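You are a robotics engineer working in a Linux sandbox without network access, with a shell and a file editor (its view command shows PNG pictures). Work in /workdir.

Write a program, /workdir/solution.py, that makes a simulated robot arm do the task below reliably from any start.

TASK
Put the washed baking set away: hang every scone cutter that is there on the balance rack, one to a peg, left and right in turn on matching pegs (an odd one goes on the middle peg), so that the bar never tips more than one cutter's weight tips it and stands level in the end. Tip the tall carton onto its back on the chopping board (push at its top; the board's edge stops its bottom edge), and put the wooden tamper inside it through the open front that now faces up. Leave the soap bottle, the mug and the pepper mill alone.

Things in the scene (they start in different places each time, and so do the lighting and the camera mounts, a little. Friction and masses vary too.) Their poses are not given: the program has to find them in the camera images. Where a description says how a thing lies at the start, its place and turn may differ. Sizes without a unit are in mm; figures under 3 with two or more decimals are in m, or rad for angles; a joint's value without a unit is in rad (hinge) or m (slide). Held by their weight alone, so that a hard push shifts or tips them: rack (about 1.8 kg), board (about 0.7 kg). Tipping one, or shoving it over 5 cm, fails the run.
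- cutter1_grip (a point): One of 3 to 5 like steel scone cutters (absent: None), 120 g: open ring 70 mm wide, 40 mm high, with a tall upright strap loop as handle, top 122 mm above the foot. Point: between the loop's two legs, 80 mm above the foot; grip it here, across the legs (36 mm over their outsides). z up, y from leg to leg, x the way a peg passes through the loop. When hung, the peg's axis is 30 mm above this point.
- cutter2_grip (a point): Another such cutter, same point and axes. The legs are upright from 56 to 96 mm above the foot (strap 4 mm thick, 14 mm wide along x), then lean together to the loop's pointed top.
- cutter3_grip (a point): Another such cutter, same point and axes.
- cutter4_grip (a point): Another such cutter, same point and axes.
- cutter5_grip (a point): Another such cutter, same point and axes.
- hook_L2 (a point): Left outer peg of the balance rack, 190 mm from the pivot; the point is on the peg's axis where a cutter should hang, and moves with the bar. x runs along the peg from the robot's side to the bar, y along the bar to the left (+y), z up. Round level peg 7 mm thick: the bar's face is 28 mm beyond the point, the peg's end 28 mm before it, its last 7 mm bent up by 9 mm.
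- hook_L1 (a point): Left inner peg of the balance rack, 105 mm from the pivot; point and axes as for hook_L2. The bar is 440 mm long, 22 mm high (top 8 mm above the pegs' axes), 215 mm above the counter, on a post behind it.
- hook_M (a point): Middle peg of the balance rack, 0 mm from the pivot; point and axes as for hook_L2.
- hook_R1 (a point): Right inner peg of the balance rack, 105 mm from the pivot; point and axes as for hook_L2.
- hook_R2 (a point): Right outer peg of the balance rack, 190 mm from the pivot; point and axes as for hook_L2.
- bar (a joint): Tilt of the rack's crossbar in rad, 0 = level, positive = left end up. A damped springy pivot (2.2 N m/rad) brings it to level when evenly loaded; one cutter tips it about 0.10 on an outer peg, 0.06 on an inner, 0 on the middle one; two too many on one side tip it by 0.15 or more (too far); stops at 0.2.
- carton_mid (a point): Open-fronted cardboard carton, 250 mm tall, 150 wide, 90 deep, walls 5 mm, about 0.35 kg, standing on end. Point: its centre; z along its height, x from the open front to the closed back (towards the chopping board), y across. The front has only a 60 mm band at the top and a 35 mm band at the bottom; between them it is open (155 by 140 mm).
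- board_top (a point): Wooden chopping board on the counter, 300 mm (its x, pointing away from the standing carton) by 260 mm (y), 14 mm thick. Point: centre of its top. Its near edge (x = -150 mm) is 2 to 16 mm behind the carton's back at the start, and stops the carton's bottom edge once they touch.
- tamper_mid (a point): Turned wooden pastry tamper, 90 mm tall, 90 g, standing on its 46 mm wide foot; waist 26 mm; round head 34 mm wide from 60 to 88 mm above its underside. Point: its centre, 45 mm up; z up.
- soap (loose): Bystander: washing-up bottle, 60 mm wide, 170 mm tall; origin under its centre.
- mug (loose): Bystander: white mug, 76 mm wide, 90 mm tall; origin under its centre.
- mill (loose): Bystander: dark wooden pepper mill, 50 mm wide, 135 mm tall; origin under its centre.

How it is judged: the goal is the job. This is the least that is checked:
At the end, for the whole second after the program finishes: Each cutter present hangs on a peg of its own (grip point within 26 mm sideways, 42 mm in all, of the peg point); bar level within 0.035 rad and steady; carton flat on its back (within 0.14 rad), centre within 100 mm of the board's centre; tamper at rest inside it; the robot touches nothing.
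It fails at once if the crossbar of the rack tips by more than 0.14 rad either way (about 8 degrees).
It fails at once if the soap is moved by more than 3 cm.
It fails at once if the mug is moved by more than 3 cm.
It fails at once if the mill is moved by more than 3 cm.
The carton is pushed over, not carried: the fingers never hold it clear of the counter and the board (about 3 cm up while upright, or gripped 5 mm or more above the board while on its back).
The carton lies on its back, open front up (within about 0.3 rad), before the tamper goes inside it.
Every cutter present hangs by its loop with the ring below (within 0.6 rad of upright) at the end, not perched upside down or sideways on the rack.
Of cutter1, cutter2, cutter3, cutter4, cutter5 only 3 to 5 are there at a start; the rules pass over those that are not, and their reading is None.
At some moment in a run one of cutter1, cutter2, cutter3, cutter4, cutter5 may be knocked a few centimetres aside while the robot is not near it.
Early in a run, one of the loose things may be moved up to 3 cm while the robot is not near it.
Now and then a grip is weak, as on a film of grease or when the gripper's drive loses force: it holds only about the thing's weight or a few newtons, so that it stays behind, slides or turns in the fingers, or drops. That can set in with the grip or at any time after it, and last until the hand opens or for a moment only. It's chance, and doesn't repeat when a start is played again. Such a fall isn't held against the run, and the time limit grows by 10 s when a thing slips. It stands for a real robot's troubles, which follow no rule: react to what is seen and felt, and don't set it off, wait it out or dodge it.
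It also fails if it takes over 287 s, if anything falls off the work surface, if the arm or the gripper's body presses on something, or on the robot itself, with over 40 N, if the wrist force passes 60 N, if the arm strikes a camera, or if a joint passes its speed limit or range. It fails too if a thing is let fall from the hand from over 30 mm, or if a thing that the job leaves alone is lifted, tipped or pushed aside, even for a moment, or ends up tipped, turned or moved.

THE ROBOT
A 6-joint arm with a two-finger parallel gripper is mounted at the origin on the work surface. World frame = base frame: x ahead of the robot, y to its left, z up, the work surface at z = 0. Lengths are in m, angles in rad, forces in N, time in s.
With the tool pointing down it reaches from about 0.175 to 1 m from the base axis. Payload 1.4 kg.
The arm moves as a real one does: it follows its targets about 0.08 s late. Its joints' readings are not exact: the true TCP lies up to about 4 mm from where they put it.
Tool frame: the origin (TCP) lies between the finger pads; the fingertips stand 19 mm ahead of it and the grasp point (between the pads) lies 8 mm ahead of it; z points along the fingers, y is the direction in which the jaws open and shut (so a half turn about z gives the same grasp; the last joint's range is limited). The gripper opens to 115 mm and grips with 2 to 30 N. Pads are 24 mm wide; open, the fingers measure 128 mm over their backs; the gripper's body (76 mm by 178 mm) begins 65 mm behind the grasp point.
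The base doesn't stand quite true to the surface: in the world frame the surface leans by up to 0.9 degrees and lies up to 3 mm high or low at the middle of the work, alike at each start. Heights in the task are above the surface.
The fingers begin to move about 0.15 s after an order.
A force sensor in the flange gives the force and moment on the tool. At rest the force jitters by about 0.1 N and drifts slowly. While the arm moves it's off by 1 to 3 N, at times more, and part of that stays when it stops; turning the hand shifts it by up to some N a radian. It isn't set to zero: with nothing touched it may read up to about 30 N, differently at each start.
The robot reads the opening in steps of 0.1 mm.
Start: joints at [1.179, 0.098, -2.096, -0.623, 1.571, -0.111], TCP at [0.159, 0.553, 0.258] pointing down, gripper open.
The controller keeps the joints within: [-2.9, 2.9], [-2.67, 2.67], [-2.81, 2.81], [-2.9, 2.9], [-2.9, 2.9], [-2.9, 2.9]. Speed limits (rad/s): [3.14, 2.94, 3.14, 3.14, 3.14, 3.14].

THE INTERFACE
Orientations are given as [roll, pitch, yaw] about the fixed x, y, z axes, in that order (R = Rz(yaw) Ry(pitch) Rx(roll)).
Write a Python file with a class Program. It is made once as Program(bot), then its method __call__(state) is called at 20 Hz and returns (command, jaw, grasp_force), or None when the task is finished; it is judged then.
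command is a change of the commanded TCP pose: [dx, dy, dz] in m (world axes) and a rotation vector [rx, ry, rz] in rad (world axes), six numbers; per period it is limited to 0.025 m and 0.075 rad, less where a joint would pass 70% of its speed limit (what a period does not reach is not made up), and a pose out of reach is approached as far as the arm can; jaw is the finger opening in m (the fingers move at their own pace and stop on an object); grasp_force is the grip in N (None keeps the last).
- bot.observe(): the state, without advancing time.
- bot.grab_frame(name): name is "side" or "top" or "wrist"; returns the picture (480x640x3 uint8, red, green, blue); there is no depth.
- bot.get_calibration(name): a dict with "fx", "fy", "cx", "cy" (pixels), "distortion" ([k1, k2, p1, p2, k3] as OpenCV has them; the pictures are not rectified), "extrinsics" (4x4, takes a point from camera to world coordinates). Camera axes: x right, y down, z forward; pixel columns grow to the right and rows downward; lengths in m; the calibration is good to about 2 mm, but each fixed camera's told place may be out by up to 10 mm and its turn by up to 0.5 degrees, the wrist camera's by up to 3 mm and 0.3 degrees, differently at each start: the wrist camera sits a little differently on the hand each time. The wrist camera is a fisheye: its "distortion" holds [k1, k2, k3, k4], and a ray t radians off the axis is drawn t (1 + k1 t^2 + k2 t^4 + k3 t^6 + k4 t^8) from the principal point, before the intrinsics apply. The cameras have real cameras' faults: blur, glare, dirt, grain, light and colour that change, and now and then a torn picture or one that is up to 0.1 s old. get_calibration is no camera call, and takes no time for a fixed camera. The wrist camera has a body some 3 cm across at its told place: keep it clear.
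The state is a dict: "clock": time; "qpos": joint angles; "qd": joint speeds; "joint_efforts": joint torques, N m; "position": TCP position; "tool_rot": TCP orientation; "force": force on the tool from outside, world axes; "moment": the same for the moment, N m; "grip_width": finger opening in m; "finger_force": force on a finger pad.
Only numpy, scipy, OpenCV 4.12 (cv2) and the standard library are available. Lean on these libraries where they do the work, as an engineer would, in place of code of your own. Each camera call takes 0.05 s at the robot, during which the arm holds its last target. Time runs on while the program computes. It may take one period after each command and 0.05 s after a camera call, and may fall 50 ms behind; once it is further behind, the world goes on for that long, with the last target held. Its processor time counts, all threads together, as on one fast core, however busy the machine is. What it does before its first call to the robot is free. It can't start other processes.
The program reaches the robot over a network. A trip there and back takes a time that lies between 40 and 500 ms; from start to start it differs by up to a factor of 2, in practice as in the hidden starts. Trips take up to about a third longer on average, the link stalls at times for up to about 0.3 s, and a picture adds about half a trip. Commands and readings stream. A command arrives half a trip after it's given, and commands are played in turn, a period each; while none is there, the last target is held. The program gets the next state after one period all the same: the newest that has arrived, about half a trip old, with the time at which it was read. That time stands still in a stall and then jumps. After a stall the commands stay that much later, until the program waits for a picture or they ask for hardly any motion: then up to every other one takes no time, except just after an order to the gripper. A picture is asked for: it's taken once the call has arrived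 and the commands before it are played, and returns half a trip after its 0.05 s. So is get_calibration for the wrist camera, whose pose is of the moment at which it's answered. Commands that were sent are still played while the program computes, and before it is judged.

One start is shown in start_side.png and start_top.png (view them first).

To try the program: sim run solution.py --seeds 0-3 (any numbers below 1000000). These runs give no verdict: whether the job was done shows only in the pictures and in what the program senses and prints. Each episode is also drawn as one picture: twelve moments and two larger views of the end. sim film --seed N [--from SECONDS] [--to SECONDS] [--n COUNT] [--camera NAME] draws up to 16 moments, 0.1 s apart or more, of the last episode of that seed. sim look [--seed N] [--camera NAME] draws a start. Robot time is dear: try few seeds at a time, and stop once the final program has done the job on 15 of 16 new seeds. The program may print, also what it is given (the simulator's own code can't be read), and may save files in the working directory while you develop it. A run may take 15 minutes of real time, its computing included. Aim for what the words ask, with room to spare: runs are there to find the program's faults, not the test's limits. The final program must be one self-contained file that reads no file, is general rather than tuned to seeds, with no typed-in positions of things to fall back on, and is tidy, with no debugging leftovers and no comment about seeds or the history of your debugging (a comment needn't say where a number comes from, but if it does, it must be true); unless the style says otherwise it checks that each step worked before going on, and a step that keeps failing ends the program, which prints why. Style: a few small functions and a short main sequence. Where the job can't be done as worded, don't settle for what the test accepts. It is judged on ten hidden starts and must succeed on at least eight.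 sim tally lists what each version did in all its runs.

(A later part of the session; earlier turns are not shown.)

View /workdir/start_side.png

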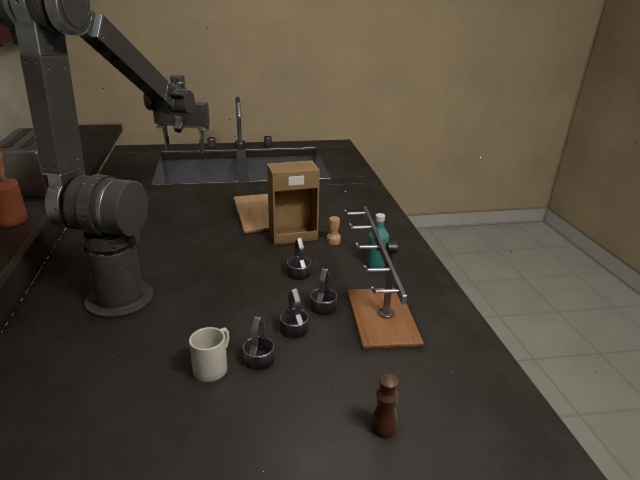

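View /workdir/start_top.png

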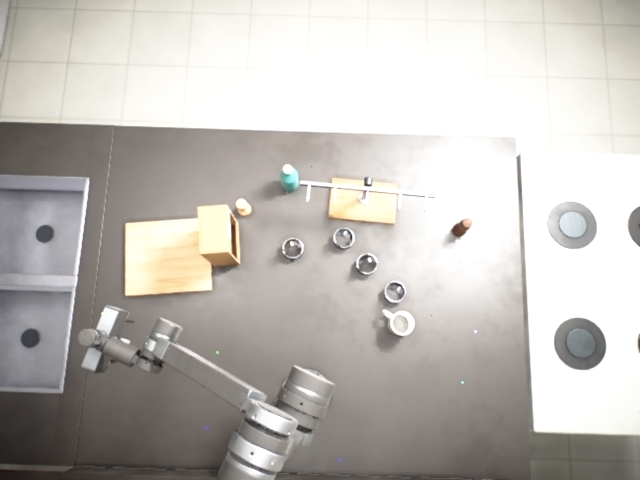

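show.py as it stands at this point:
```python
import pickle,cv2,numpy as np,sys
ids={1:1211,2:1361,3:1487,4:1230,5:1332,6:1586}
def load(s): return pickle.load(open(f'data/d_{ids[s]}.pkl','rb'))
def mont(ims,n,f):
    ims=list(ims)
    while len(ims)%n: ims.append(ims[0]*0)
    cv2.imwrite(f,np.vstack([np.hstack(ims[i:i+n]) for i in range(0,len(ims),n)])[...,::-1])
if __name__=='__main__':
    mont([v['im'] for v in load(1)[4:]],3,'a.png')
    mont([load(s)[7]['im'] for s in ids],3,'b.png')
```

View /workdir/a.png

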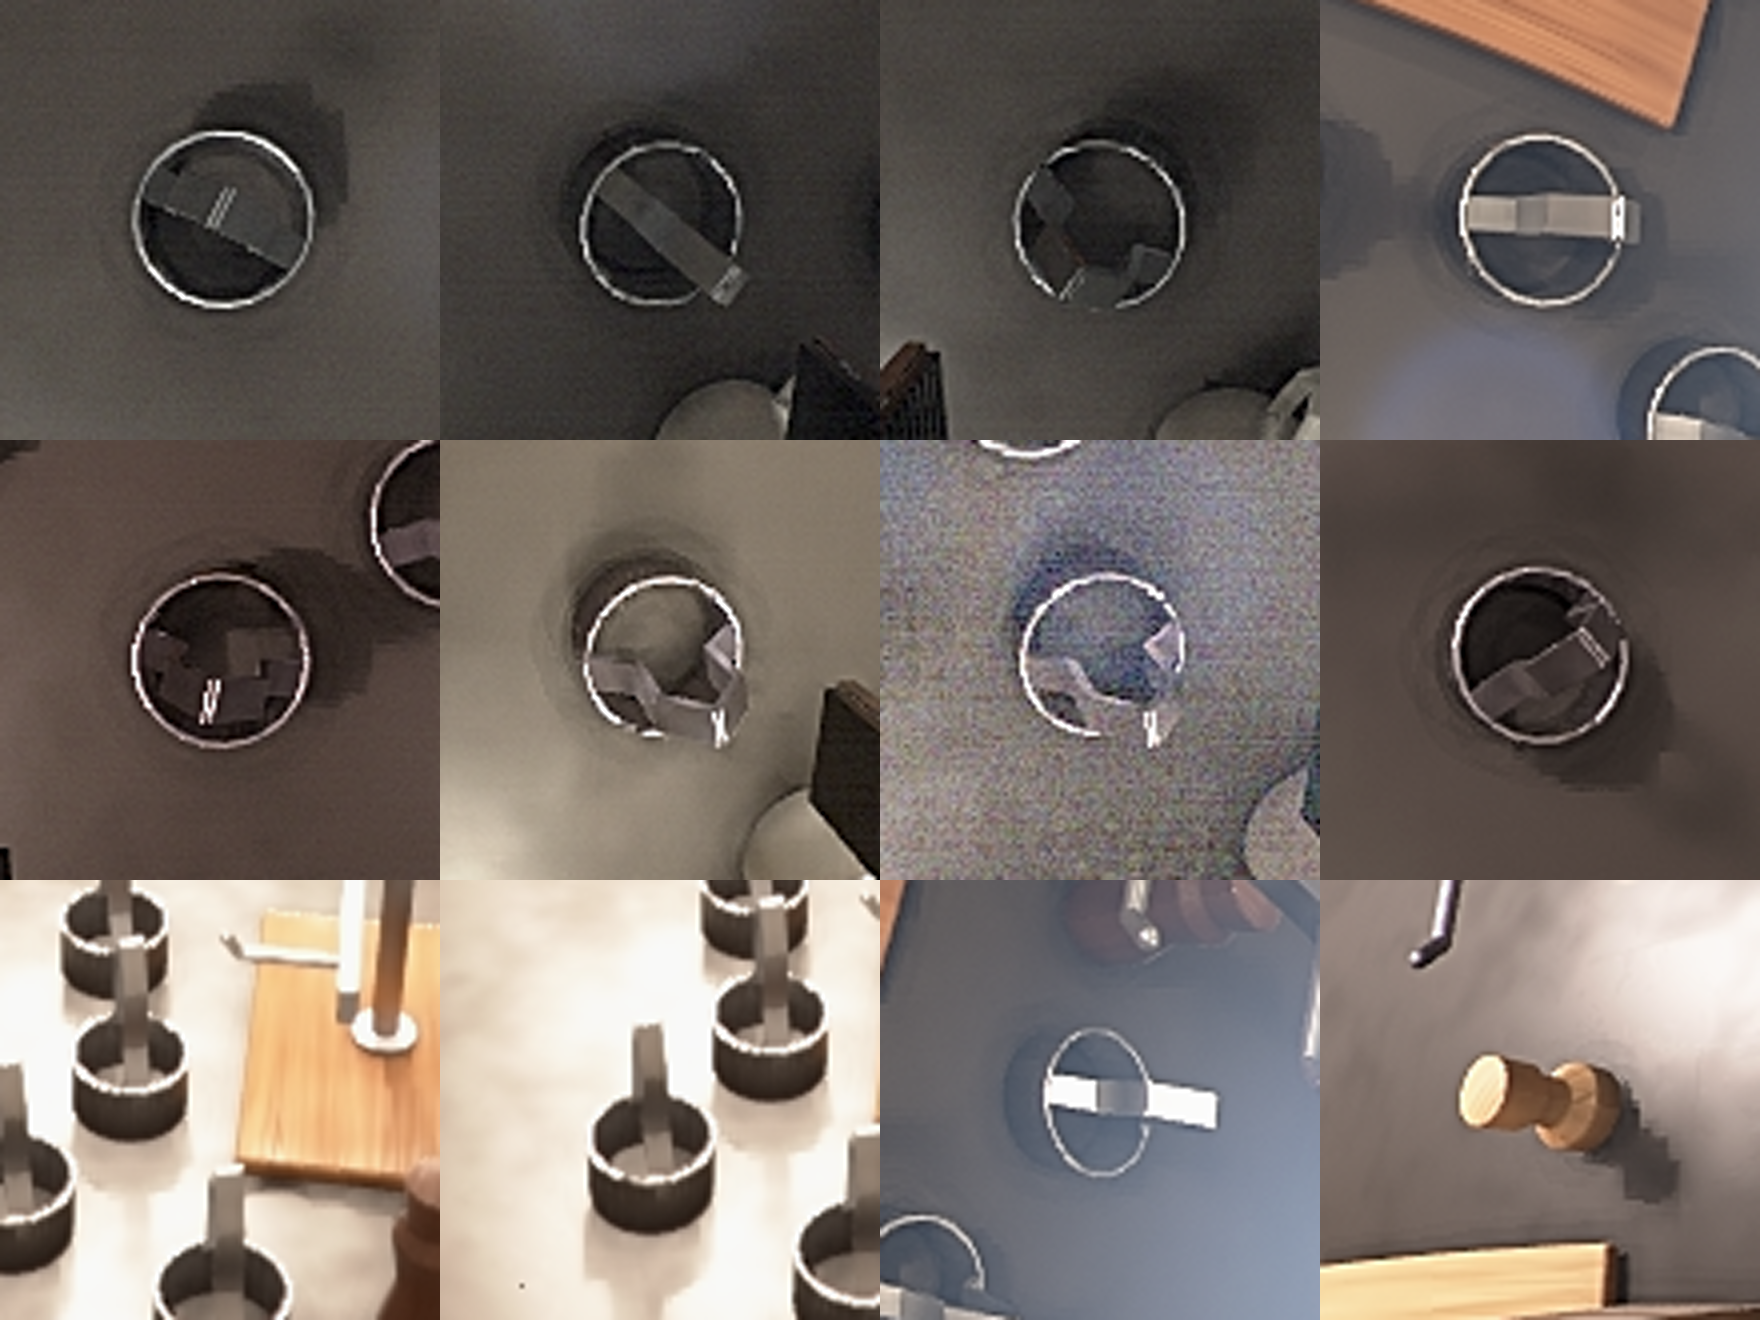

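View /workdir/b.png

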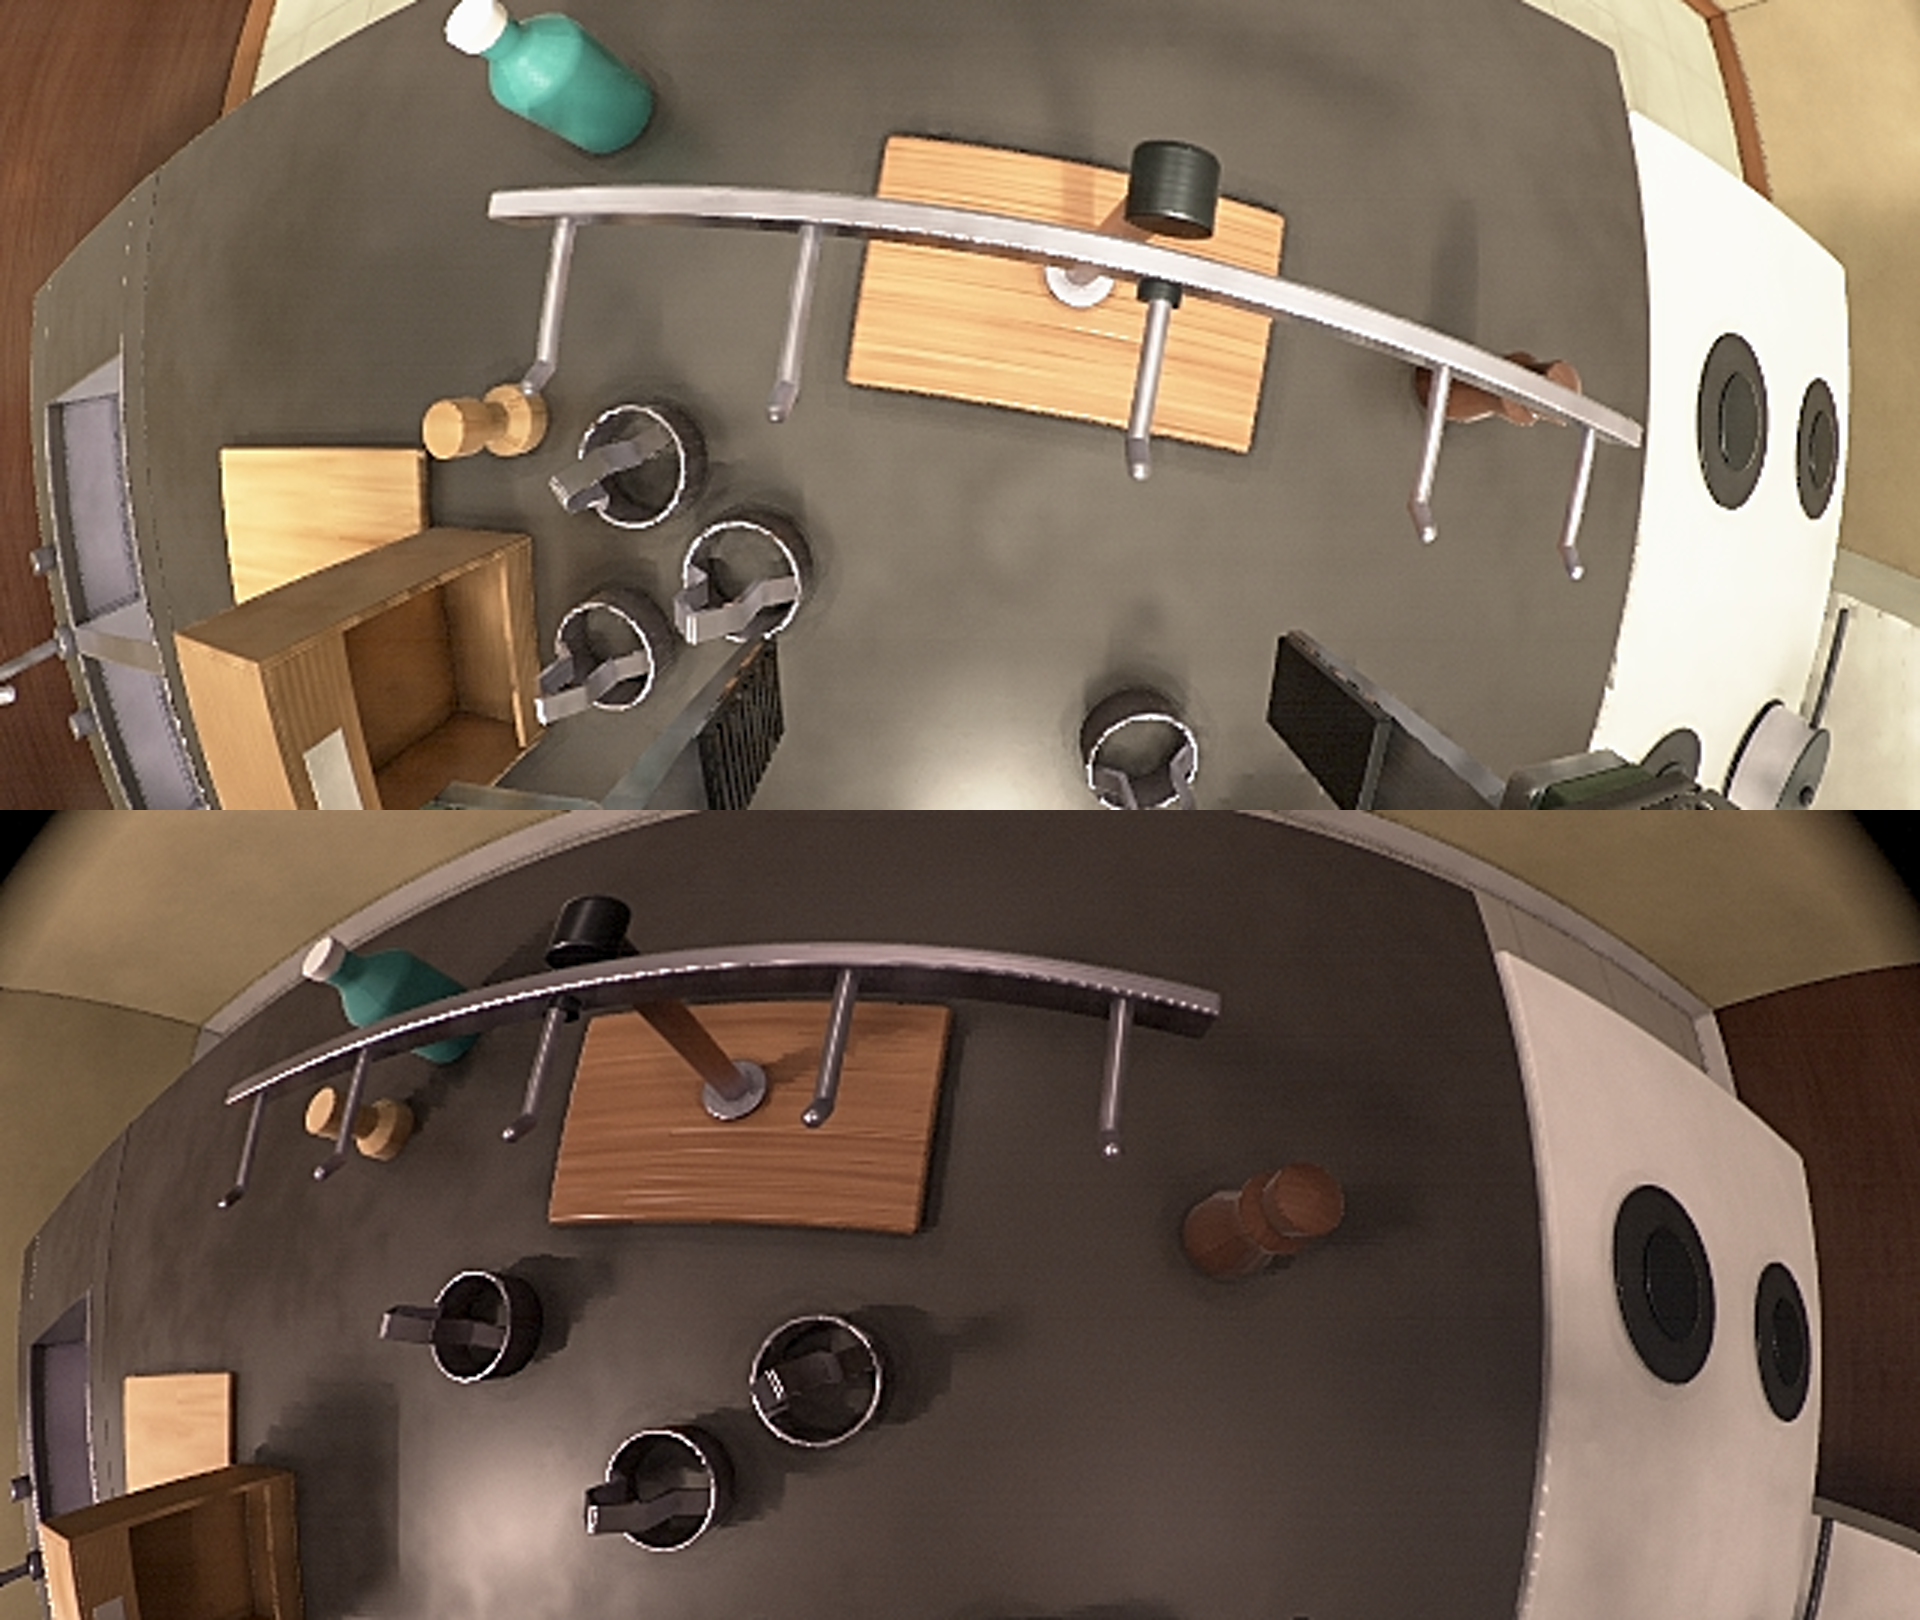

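```bash
cd /workdir; cat > vis0.py <<'EOF'
from show import *
def project(v,P):
    c=v['cal'];E=c['extrinsics'];Q=(P-E[:3,3])@E[:3,:3];k=c['distortion']
    r=np.hypot(Q[...,0],Q[...,1])+1e-9
    if len(k)==4:
        t=np.arctan2(r,Q[...,2]);s=t*(1+k[0]*t**2+k[1]*t**4+k[2]*t**6+k[3]*t**8)/r
    else:
        t=r/Q[...,2]; s=(1+k[0]*t*t)/Q[...,2]
    return np.stack([Q[...,0]*s*c['fx']+c['cx'],Q[...,1]*s*c['fy']+c['cy']],-1).astype(np.float32)
def ortho(v,z,x0=.2,x1=.9,y0=-.6,y1=.75,res=.002):
    X,Y=np.meshgrid(np.arange(x1,x0,-res),np.arange(y1,y0,-res),indexing='ij')
    return cv2.remap(v['im'],project(v,np.stack([X,Y,X*0+z],-1)),None,cv2.INTER_LINEAR)
if __name__=='__main__':
    V=load(4)
    mont([ortho(V[i],z,.5,.8,-.55,.05,.00065) for i in (7,8,9) for z in (.215,.016)],2,'a.png')
EOF
python3 vis0.py
```

View /workdir/a.png

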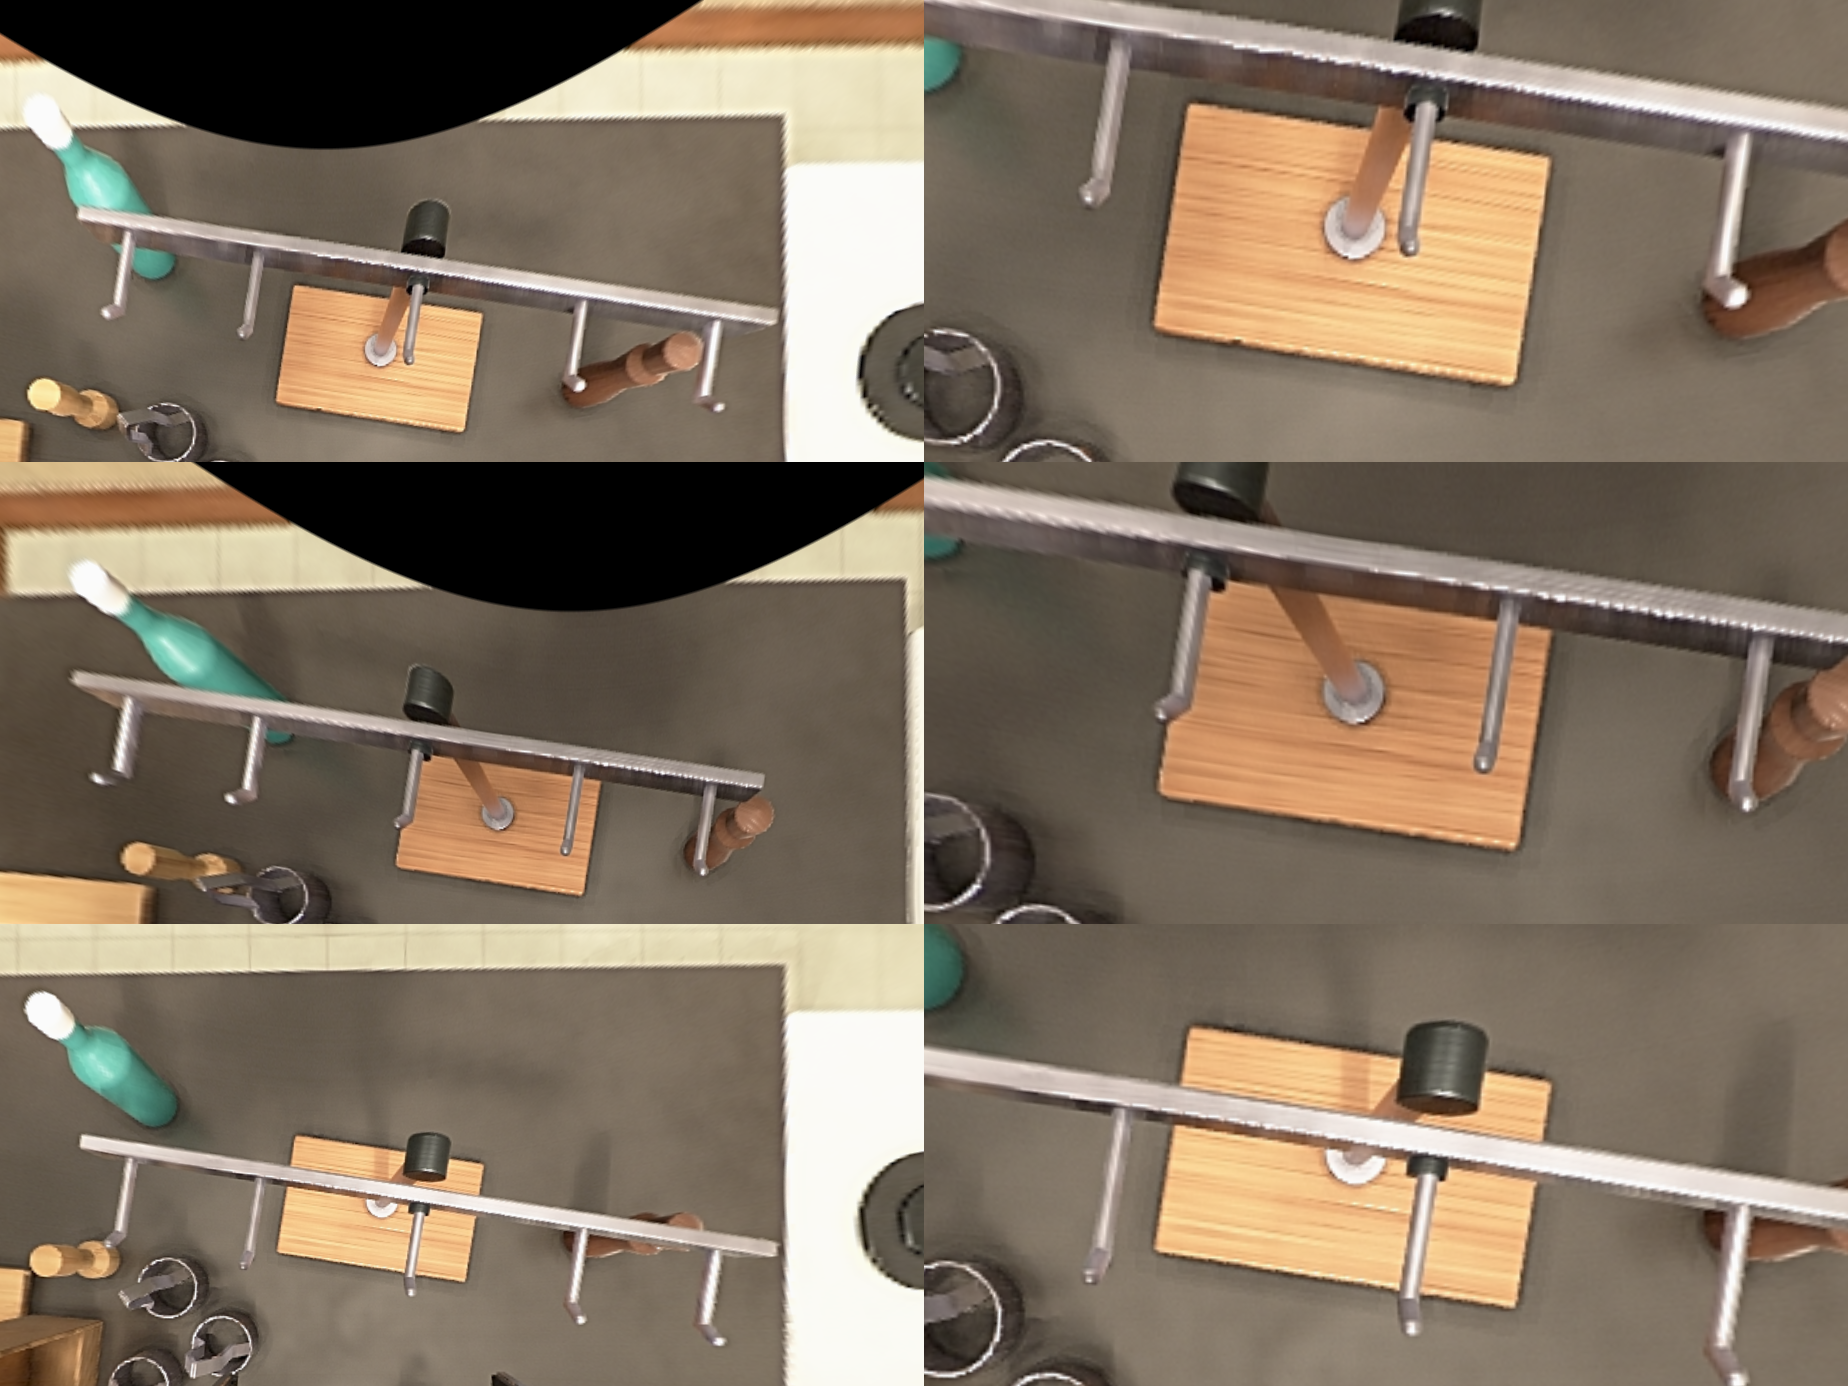

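```bash
cd /workdir; cat > vis.py <<'EOF'
import cv2
import numpy as np
from scipy.spatial.transform import Rotation as Rot

cv2.setNumThreads(1)
RNG = np.random.default_rng(0)
UP = np.array([0., 0., 1.])

def unit(v):
    return v / (np.linalg.norm(v, axis=-1, keepdims=True) + 1e-12)

def turn(pose):
    return Rot.from_euler("xyz", pose[..., 3:])

def to_world(pose, point):
    return pose[:3] + turn(pose).apply(point)

def to_local(pose, point):
    return turn(pose).inv().apply(point - pose[:3])

def blur(image, sigma):
    return cv2.GaussianBlur(image, (0, 0), sigma)

class View:
    def __init__(self, image, cal, state=None):
        self.cal, self.image = cal, image
        self.axes, self.eye = cal["extrinsics"][:3, :3], cal["extrinsics"][:3, 3]
        self.clear = np.ones(image.shape[:2], np.float32)
        if state is not None:
            self.mask_hand(state)
        rgb = blur(cv2.medianBlur(image,1).astype(np.float32), 0.8)
        gx, gy = cv2.Sobel(rgb, -1, 1, 0), cv2.Sobel(rgb, -1, 0, 1)
        add = np.ones((1, 3), np.float32)
        xx, yy, xy = (cv2.transform(a, add) for a in (gx * gx, gy * gy, gx * gy))
        size = np.sqrt(xx + yy) + 1e-3
        noise = np.median(size[:330:3, ::3]) + 2
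        gain = self.clear / (size * (0.5*size + blur(size, 4) + 2 * noise))
        grey = rgb.mean(2)
        ridge = grey - blur(grey, 2.0)
        ridge = self.clear * ridge / (np.abs(ridge) + 0.4*noise + 4)
        self.fields = {0: np.dstack([(xx - yy) * gain, 2 * xy * gain, ridge]).astype(np.float32)}
        
    def mask_hand(self, state):
        hand = np.r_[state["position"], state["tool_rot"]]
        half = state["grip_width"] / 2
        boxes = [((-.038, -.089, -.12), (.039, .089, -.055))]
        boxes += [((-.013, s * (half - .001), -.06), (.013, s * (half + .01), .02)) for s in (-1, 1)]
        for low, high in boxes:
            grid = np.stack(np.meshgrid(*np.linspace(low, high, 7).T), -1).reshape(-1, 3)
            for y in range(6):
                part = grid.reshape(7,49,3)[y:y+2].reshape(-1,3)
                hull = cv2.convexHull(self.project(to_world(hand, part)).astype(np.int32))
                cv2.fillConvexPoly(self.clear, hull, 0)
        self.clear = cv2.erode(self.clear, np.ones((7, 7)))

    def project(self, points):
        return self.draw((points - self.eye) @ self.axes)

    def draw(self, rays):
        c, k = self.cal, self.cal["distortion"].tolist()
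        x, y, z = rays[..., 0], rays[..., 1], rays[..., 2]
        r = np.sqrt(x * x + y * y) + 1e-9
        if len(k) == 4:
            t = np.arctan2(r, z)
            q = t * t
            scale = t * (1 + q * (k[0] + q * (k[1] + q * (k[2] + q * k[3])))) / r
        else:
            q = (r / z) ** 2
            scale = (1 + q * (k[0] + q * (k[1] + q * k[4]))) / z
        return np.stack([x * scale * float(c["fx"]) + float(c["cx"]), y * scale * float(c["fy"]) + float(c["cy"])], -1).astype(np.float32)

    def field(self, sigma):
        if sigma not in self.fields:
            self.fields[sigma] = blur(self.fields[0], sigma)
        return self.fields[sigma]

    def match(self, lines, places, turns, sigma):
        n = len(lines)
        ends = np.r_[lines[:, :3], lines[:, 3:6]].astype(np.float32)
        rays = ends @ (turns.transpose(0, 2, 1) @ self.axes).astype(np.float32) + ((places - self.eye) @ self.axes)[:, None].astype(np.float32)
        px = self.draw(rays)
        a, b = px[:, :n], px[:, n:]
        f = cv2.remap(self.field(sigma), (a + b) / 2, None, cv2.INTER_LINEAR)
        dx, dy = b[..., 0] - a[..., 0], b[..., 1] - a[..., 1]
        edge = (f[..., 0] * (dy * dy - dx * dx) - f[..., 1] * 2 * dx * dy) / (dx * dx + dy * dy + 1)
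        return (edge + f[..., 2] * lines[:, 6].astype(np.float32)).mean(1)

def path(points, step, shine=0.):
    out = []
    points = np.asarray(points, float)
    for a, b in zip(points, points[1:]):
        p = np.linspace(a, b, max(1, round(np.linalg.norm(b - a) / step)) + 1)
        out.append(np.c_[p[:-1], p[1:], np.full(len(p) - 1, shine)])
    return np.vstack(out)

def circle(r, z, n, shine=0.):
    t = np.linspace(0, 2 * np.pi, n + 1)
    p = np.c_[r * np.cos(t), r * np.sin(t), 0 * t + z]
    return np.c_[p[:-1], p[1:], np.full(n, shine)]

def rect(x0, x1, y, z, step):
    return path([(x0, -y, z), (x1, -y, z), (x1, y, z), (x0, y, z), (x0, -y, z)], step)

def rod(a, b, r, eye, step):
    a, b = np.array(a), np.array(b)
    side = r * unit(np.cross(b - a, eye - a))
    return np.vstack([path([a + s, b + s], step) for s in (side, -side)])

PEGS = (.19, .105, 0., -.105, -.19)
BT = .036
def bar_model(eye):
    parts = [rect(.028, BT, .22, .008, .03)]
    for y in PEGS:
        parts += [rod((.024, y, 0), (-.02, y, 0), .0035, eye, .009), rod((-.021, y, 0), (-.028, y, .009), .0035, eye, .006)]
    return np.vstack(parts)

def rack_model(eye):
    return np.vstack([bar_model(eye), rect(-.03, .12, .12, -.2, .03)])

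def base_model(eye):
    return rect(-.075, .075, .12, 0, .02)

def board_model(eye):
    return rect(-.15, .15, .13, 0, .02)

def carton_model(eye):
    half = np.array([.045, .075, .125])
    parts = []
    for i in range(3):
        j, k = (i + 1) % 3, (i + 2) % 3
        for sj in (-1, 1):
            for sk in (-1, 1):
                if sj * eye[j] > half[j] or sk * eye[k] > half[k]:
                    a = np.zeros((2, 3))
                    a[:, i], a[:, j], a[:, k] = (-1, 1), sj, sk
                    parts.append(path(a * half, .02))
    if eye[0] < -half[0]:
        parts.append(path([(-.045, y, z) for y, z in ((-.07, -.09), (.07, -.09), (.07, .065), (-.07, .065), (-.07, -.09))], .02))
    return np.vstack(parts)

def rim_model(eye):
    return circle(.034, .04, 28, 2.)

def strap_model(eye):
    prof = [(.032, .041), (.018, .056), (.018, .096), (.001, .122)]
    parts = [path([(x, s * y, z) for y, z in prof], .006) for x in (-.007, .007) for s in (-1, 1)]
    parts += [path([(-.007, 0, .122), (.007, 0, .122)], .004, 1.)]
    return np.vstack(parts)

def cutter_model(eye):
    return np.vstack([rim_model(eye), strap_model(eye)])

def tamper_model(eye):
    foot = circle(.023, .003, 24)
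    foot = foot[(foot[:, :2] @ eye[:2]) > 0]
    return np.vstack([circle(.016, .089, 24), foot, rod((0, 0, .06), (0, 0, .088), .017, eye, .007), rod((0, 0, 0), (0, 0, .02), .023, eye, .007)])

def score(model, views, poses, sigma, near=None):
    poses = np.atleast_2d(poses)
    near = poses[0] if near is None else near
    turns = turn(poses).as_matrix()
    return np.mean([v.match(model(to_local(near, v.eye)), poses[:, :3], turns, sigma) for v in views], 0)

def fit(model, views, guess, spread, blurs=(3, 2, 1.2, .7, .7), first=600, keep=10, brood=16):
    guess, spread = np.array(guess, float), np.array(spread, float)
    poses = guess + spread * RNG.uniform(-1, 1, (first, 6))
    poses[0] = guess
    step = spread * first ** (-1 / max(1,np.count_nonzero(spread)))*1.2
    best = guess
    for sigma in blurs:
        lines = [model(to_local(best, v.eye)) for v in views]
        for _ in range(2):
            turns = turn(poses).as_matrix()
            s = np.mean([v.match(l, poses[:, :3], turns, sigma) for v, l in zip(views, lines)], 0)
            top = poses[np.argsort(-s)[:keep]]
            best = top[0]
            poses = np.r_[top, np.repeat(top, brood, 0) + step * RNG.normal(size=(keep * brood, 6))]
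            step = step * .7
    return best, s.max()
EOF
cat > t1.py <<'EOF'
from show import *
from vis import *
import time
np.set_printoptions(precision=4,suppress=True,linewidth=150)
def overlay(v,items,k=1):
    im=cv2.resize(v.image,None,fx=k,fy=k,interpolation=cv2.INTER_CUBIC)
    for m,p in items:
        L=m(to_local(p,v.eye))
        a=(v.project(to_world(p,L[:,:3]))+.5)*k-.5;b=(v.project(to_world(p,L[:,3:6]))+.5)*k-.5
        for x,y in zip(a,b):
            c=(x+y)/2
            cv2.circle(im,tuple(int(round(q)) for q in c),1 if k>1 else 0,(0,255,0),-1)
    return im
def views(s): return [View(d['im'],d['cal'],d['st'] if d['name']=='wrist' else None) for d in load(s)]
if __name__=='__main__':
  out=[]
  for s in ids:
    t=time.process_time();V=views(s);W=V[4:];print('seed',s,time.process_time()-t)
    t=time.process_time()
    board,sb=fit(board_model,W[:2]+V[:1],[.45,.4,.014,0,0,np.pi/2],[.2,.3,0,0,0,.5],blurs=(6,4,2,1),first=6000)
    board,sb=fit(board_model,W[:2],board,[.01,.01,.008,0,0,.03])
    g=board.copy();g[:3]=to_world(board,[-.204,0,.111])
    carton,sc=fit(carton_model,W[:3],g,[.09,.03,0,0,0,.2],blurs=(6,4,2,1),first=2000)
    carton,sc=fit(carton_model,W[:3],carton,[.01,.01,.008,0,0,.03])
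    print('board',board,sb,'carton',carton,sc,to_local(board,carton[:3]),time.process_time()-t)
    t=time.process_time()
    rack,sr=fit(rack_model,W[2:5],[.6,-.2,.215,0,0,0],[.2,.3,0,0,0,.5],blurs=(8,5,3,1.5),first=8000)
    bar,sb=fit(bar_model,W[2:],rack,[.01,.01,.008,.02,0,.03])
    g=rack.copy();g[:3]=to_world(rack,[.045,0,-.2])
    base,s2=fit(base_model,W[2:],g,[.02,.01,.008,0,0,.03])
    print('rack',rack,sr,'bar',bar,sb,'base',to_local(bar,base[:3]),base[2],s2,time.process_time()-t)
    it=[(board_model,board),(carton_model,carton),(bar_model,bar),(base_model,base)]
    out+=[overlay(W[1],it),overlay(W[3],it)]
  mont(out,4,'a.png')
  F=W[3].field(.7); mont([W[3].image*W[3].clear[...,None].astype(np.uint8),np.clip(128+128*F,0,255).astype(np.uint8)],2,'b.png')
EOF
OMP_NUM_THREADS=1 python3 t1.py
```

View /workdir/a.png

View /workdir/b.png

```text
seed 1 0.18621193900000005
board [0.4549 0.5249 0.0086 0.     0.     1.5496] 0.911396 carton [0.4781 0.32   0.1241 0.     0.     1.5537] 0.6876564 [-0.2044 -0.0276  0.1155] 0.271514825
rack [ 0.563  -0.2465  0.215   0.      0.     -0.1153] 0.4260439 bar [ 0.5605 -0.2449  0.2196 -0.0095  0.     -0.1194] 0.55192906 base [ 0.0528  0.0004 -0.2062] 0.013377516011533055 0.71638 0.438077531
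seed 2 0.178399682
board [0.5479 0.413  0.0076 0.     0.     1.4395] 0.8797088 carton [0.5104 0.2099 0.124  0.     0.     1.398 ] 0.80932015 [-0.2063  0.0106  0.1164] 0.24539195599999997
rack [ 0.608  -0.2596  0.215   0.      0.     -0.3147] 0.4263288 bar [ 0.6049 -0.2569  0.2196 -0.009   0.     -0.3209] 0.58440703 base [ 0.0547  0.0003 -0.2043] 0.015247422579593377 0.8404444 0.39499303799999996
seed 3 0.17397142099999963
board [0.4177 0.3285 0.0089 0.     0.     1.4725] 0.87362224 carton [0.42   0.1233 0.1233 0.     0.     1.4729] 0.5744416 [-0.204  -0.0224  0.1145] 0.23746333799999997
rack [ 0.6456 -0.1048  0.215   0.      0.      0.0233] 0.46294913 bar [ 0.6417 -0.1057  0.219  -0.0055  0.      0.0185] 0.61161625 base [ 0.0552  0.0006 -0.2046] 0.014408112621376867 0.73746705 0.3684118089999999
seed 4 0.15779260899999992
board [0.4524 0.3885 0.0056 0.     0.     1.479 ] 0.8873718 carton [0.4306 0.1864 0.1206 0.     0.     1.4675] 0.5199849 [-0.2032  0.0032  0.115 ] 0.23577424999999996
rack [ 0.592  -0.2185  0.215   0.      0.     -0.1576] 0.47899556 bar [ 0.5906 -0.2182  0.2164 -0.01    0.     -0.159 ] 0.6066297 base [ 0.0533  0.0003 -0.2045] 0.011859443730355997 0.7954971 0.39034296999999984
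seed 5 0.15185042199999987
board [0.443  0.5059 0.0057 0.     0.     1.4339] 0.8796265 carton [0.3847 0.3042 0.1219 0.     0.     1.4013] 0.47277018 [-0.2077  0.0303  0.1162] 0.2638604290000002
rack [ 0.6074 -0.1804  0.215   0.      0.     -0.1245] 0.4232336 bar [ 0.6051 -0.1799  0.2176 -0.0075  0.     -0.1269] 0.54590076 base [ 0.0543  0.0003 -0.2052] 0.012464314586164229 0.8164785 0.43934470199999964
seed 6 0.1566446199999998
board [0.4179 0.4445 0.0102 0.     0.     1.5243] 0.6882349 carton [0.4308 0.2399 0.1255 0.     0.     1.5614] 0.39010632 [-0.2038 -0.0224  0.1153] 0.2646779190000004
rack [ 0.5939 -0.1608  0.215   0.      0.      0.0819] 0.36757722 bar [ 0.5899 -0.161   0.2205 -0.0107  0.      0.079 ] 0.5302612 base [ 0.0533  0.0003 -0.2058] 0.014718106835825272 0.670607 0.40289240400000015
```

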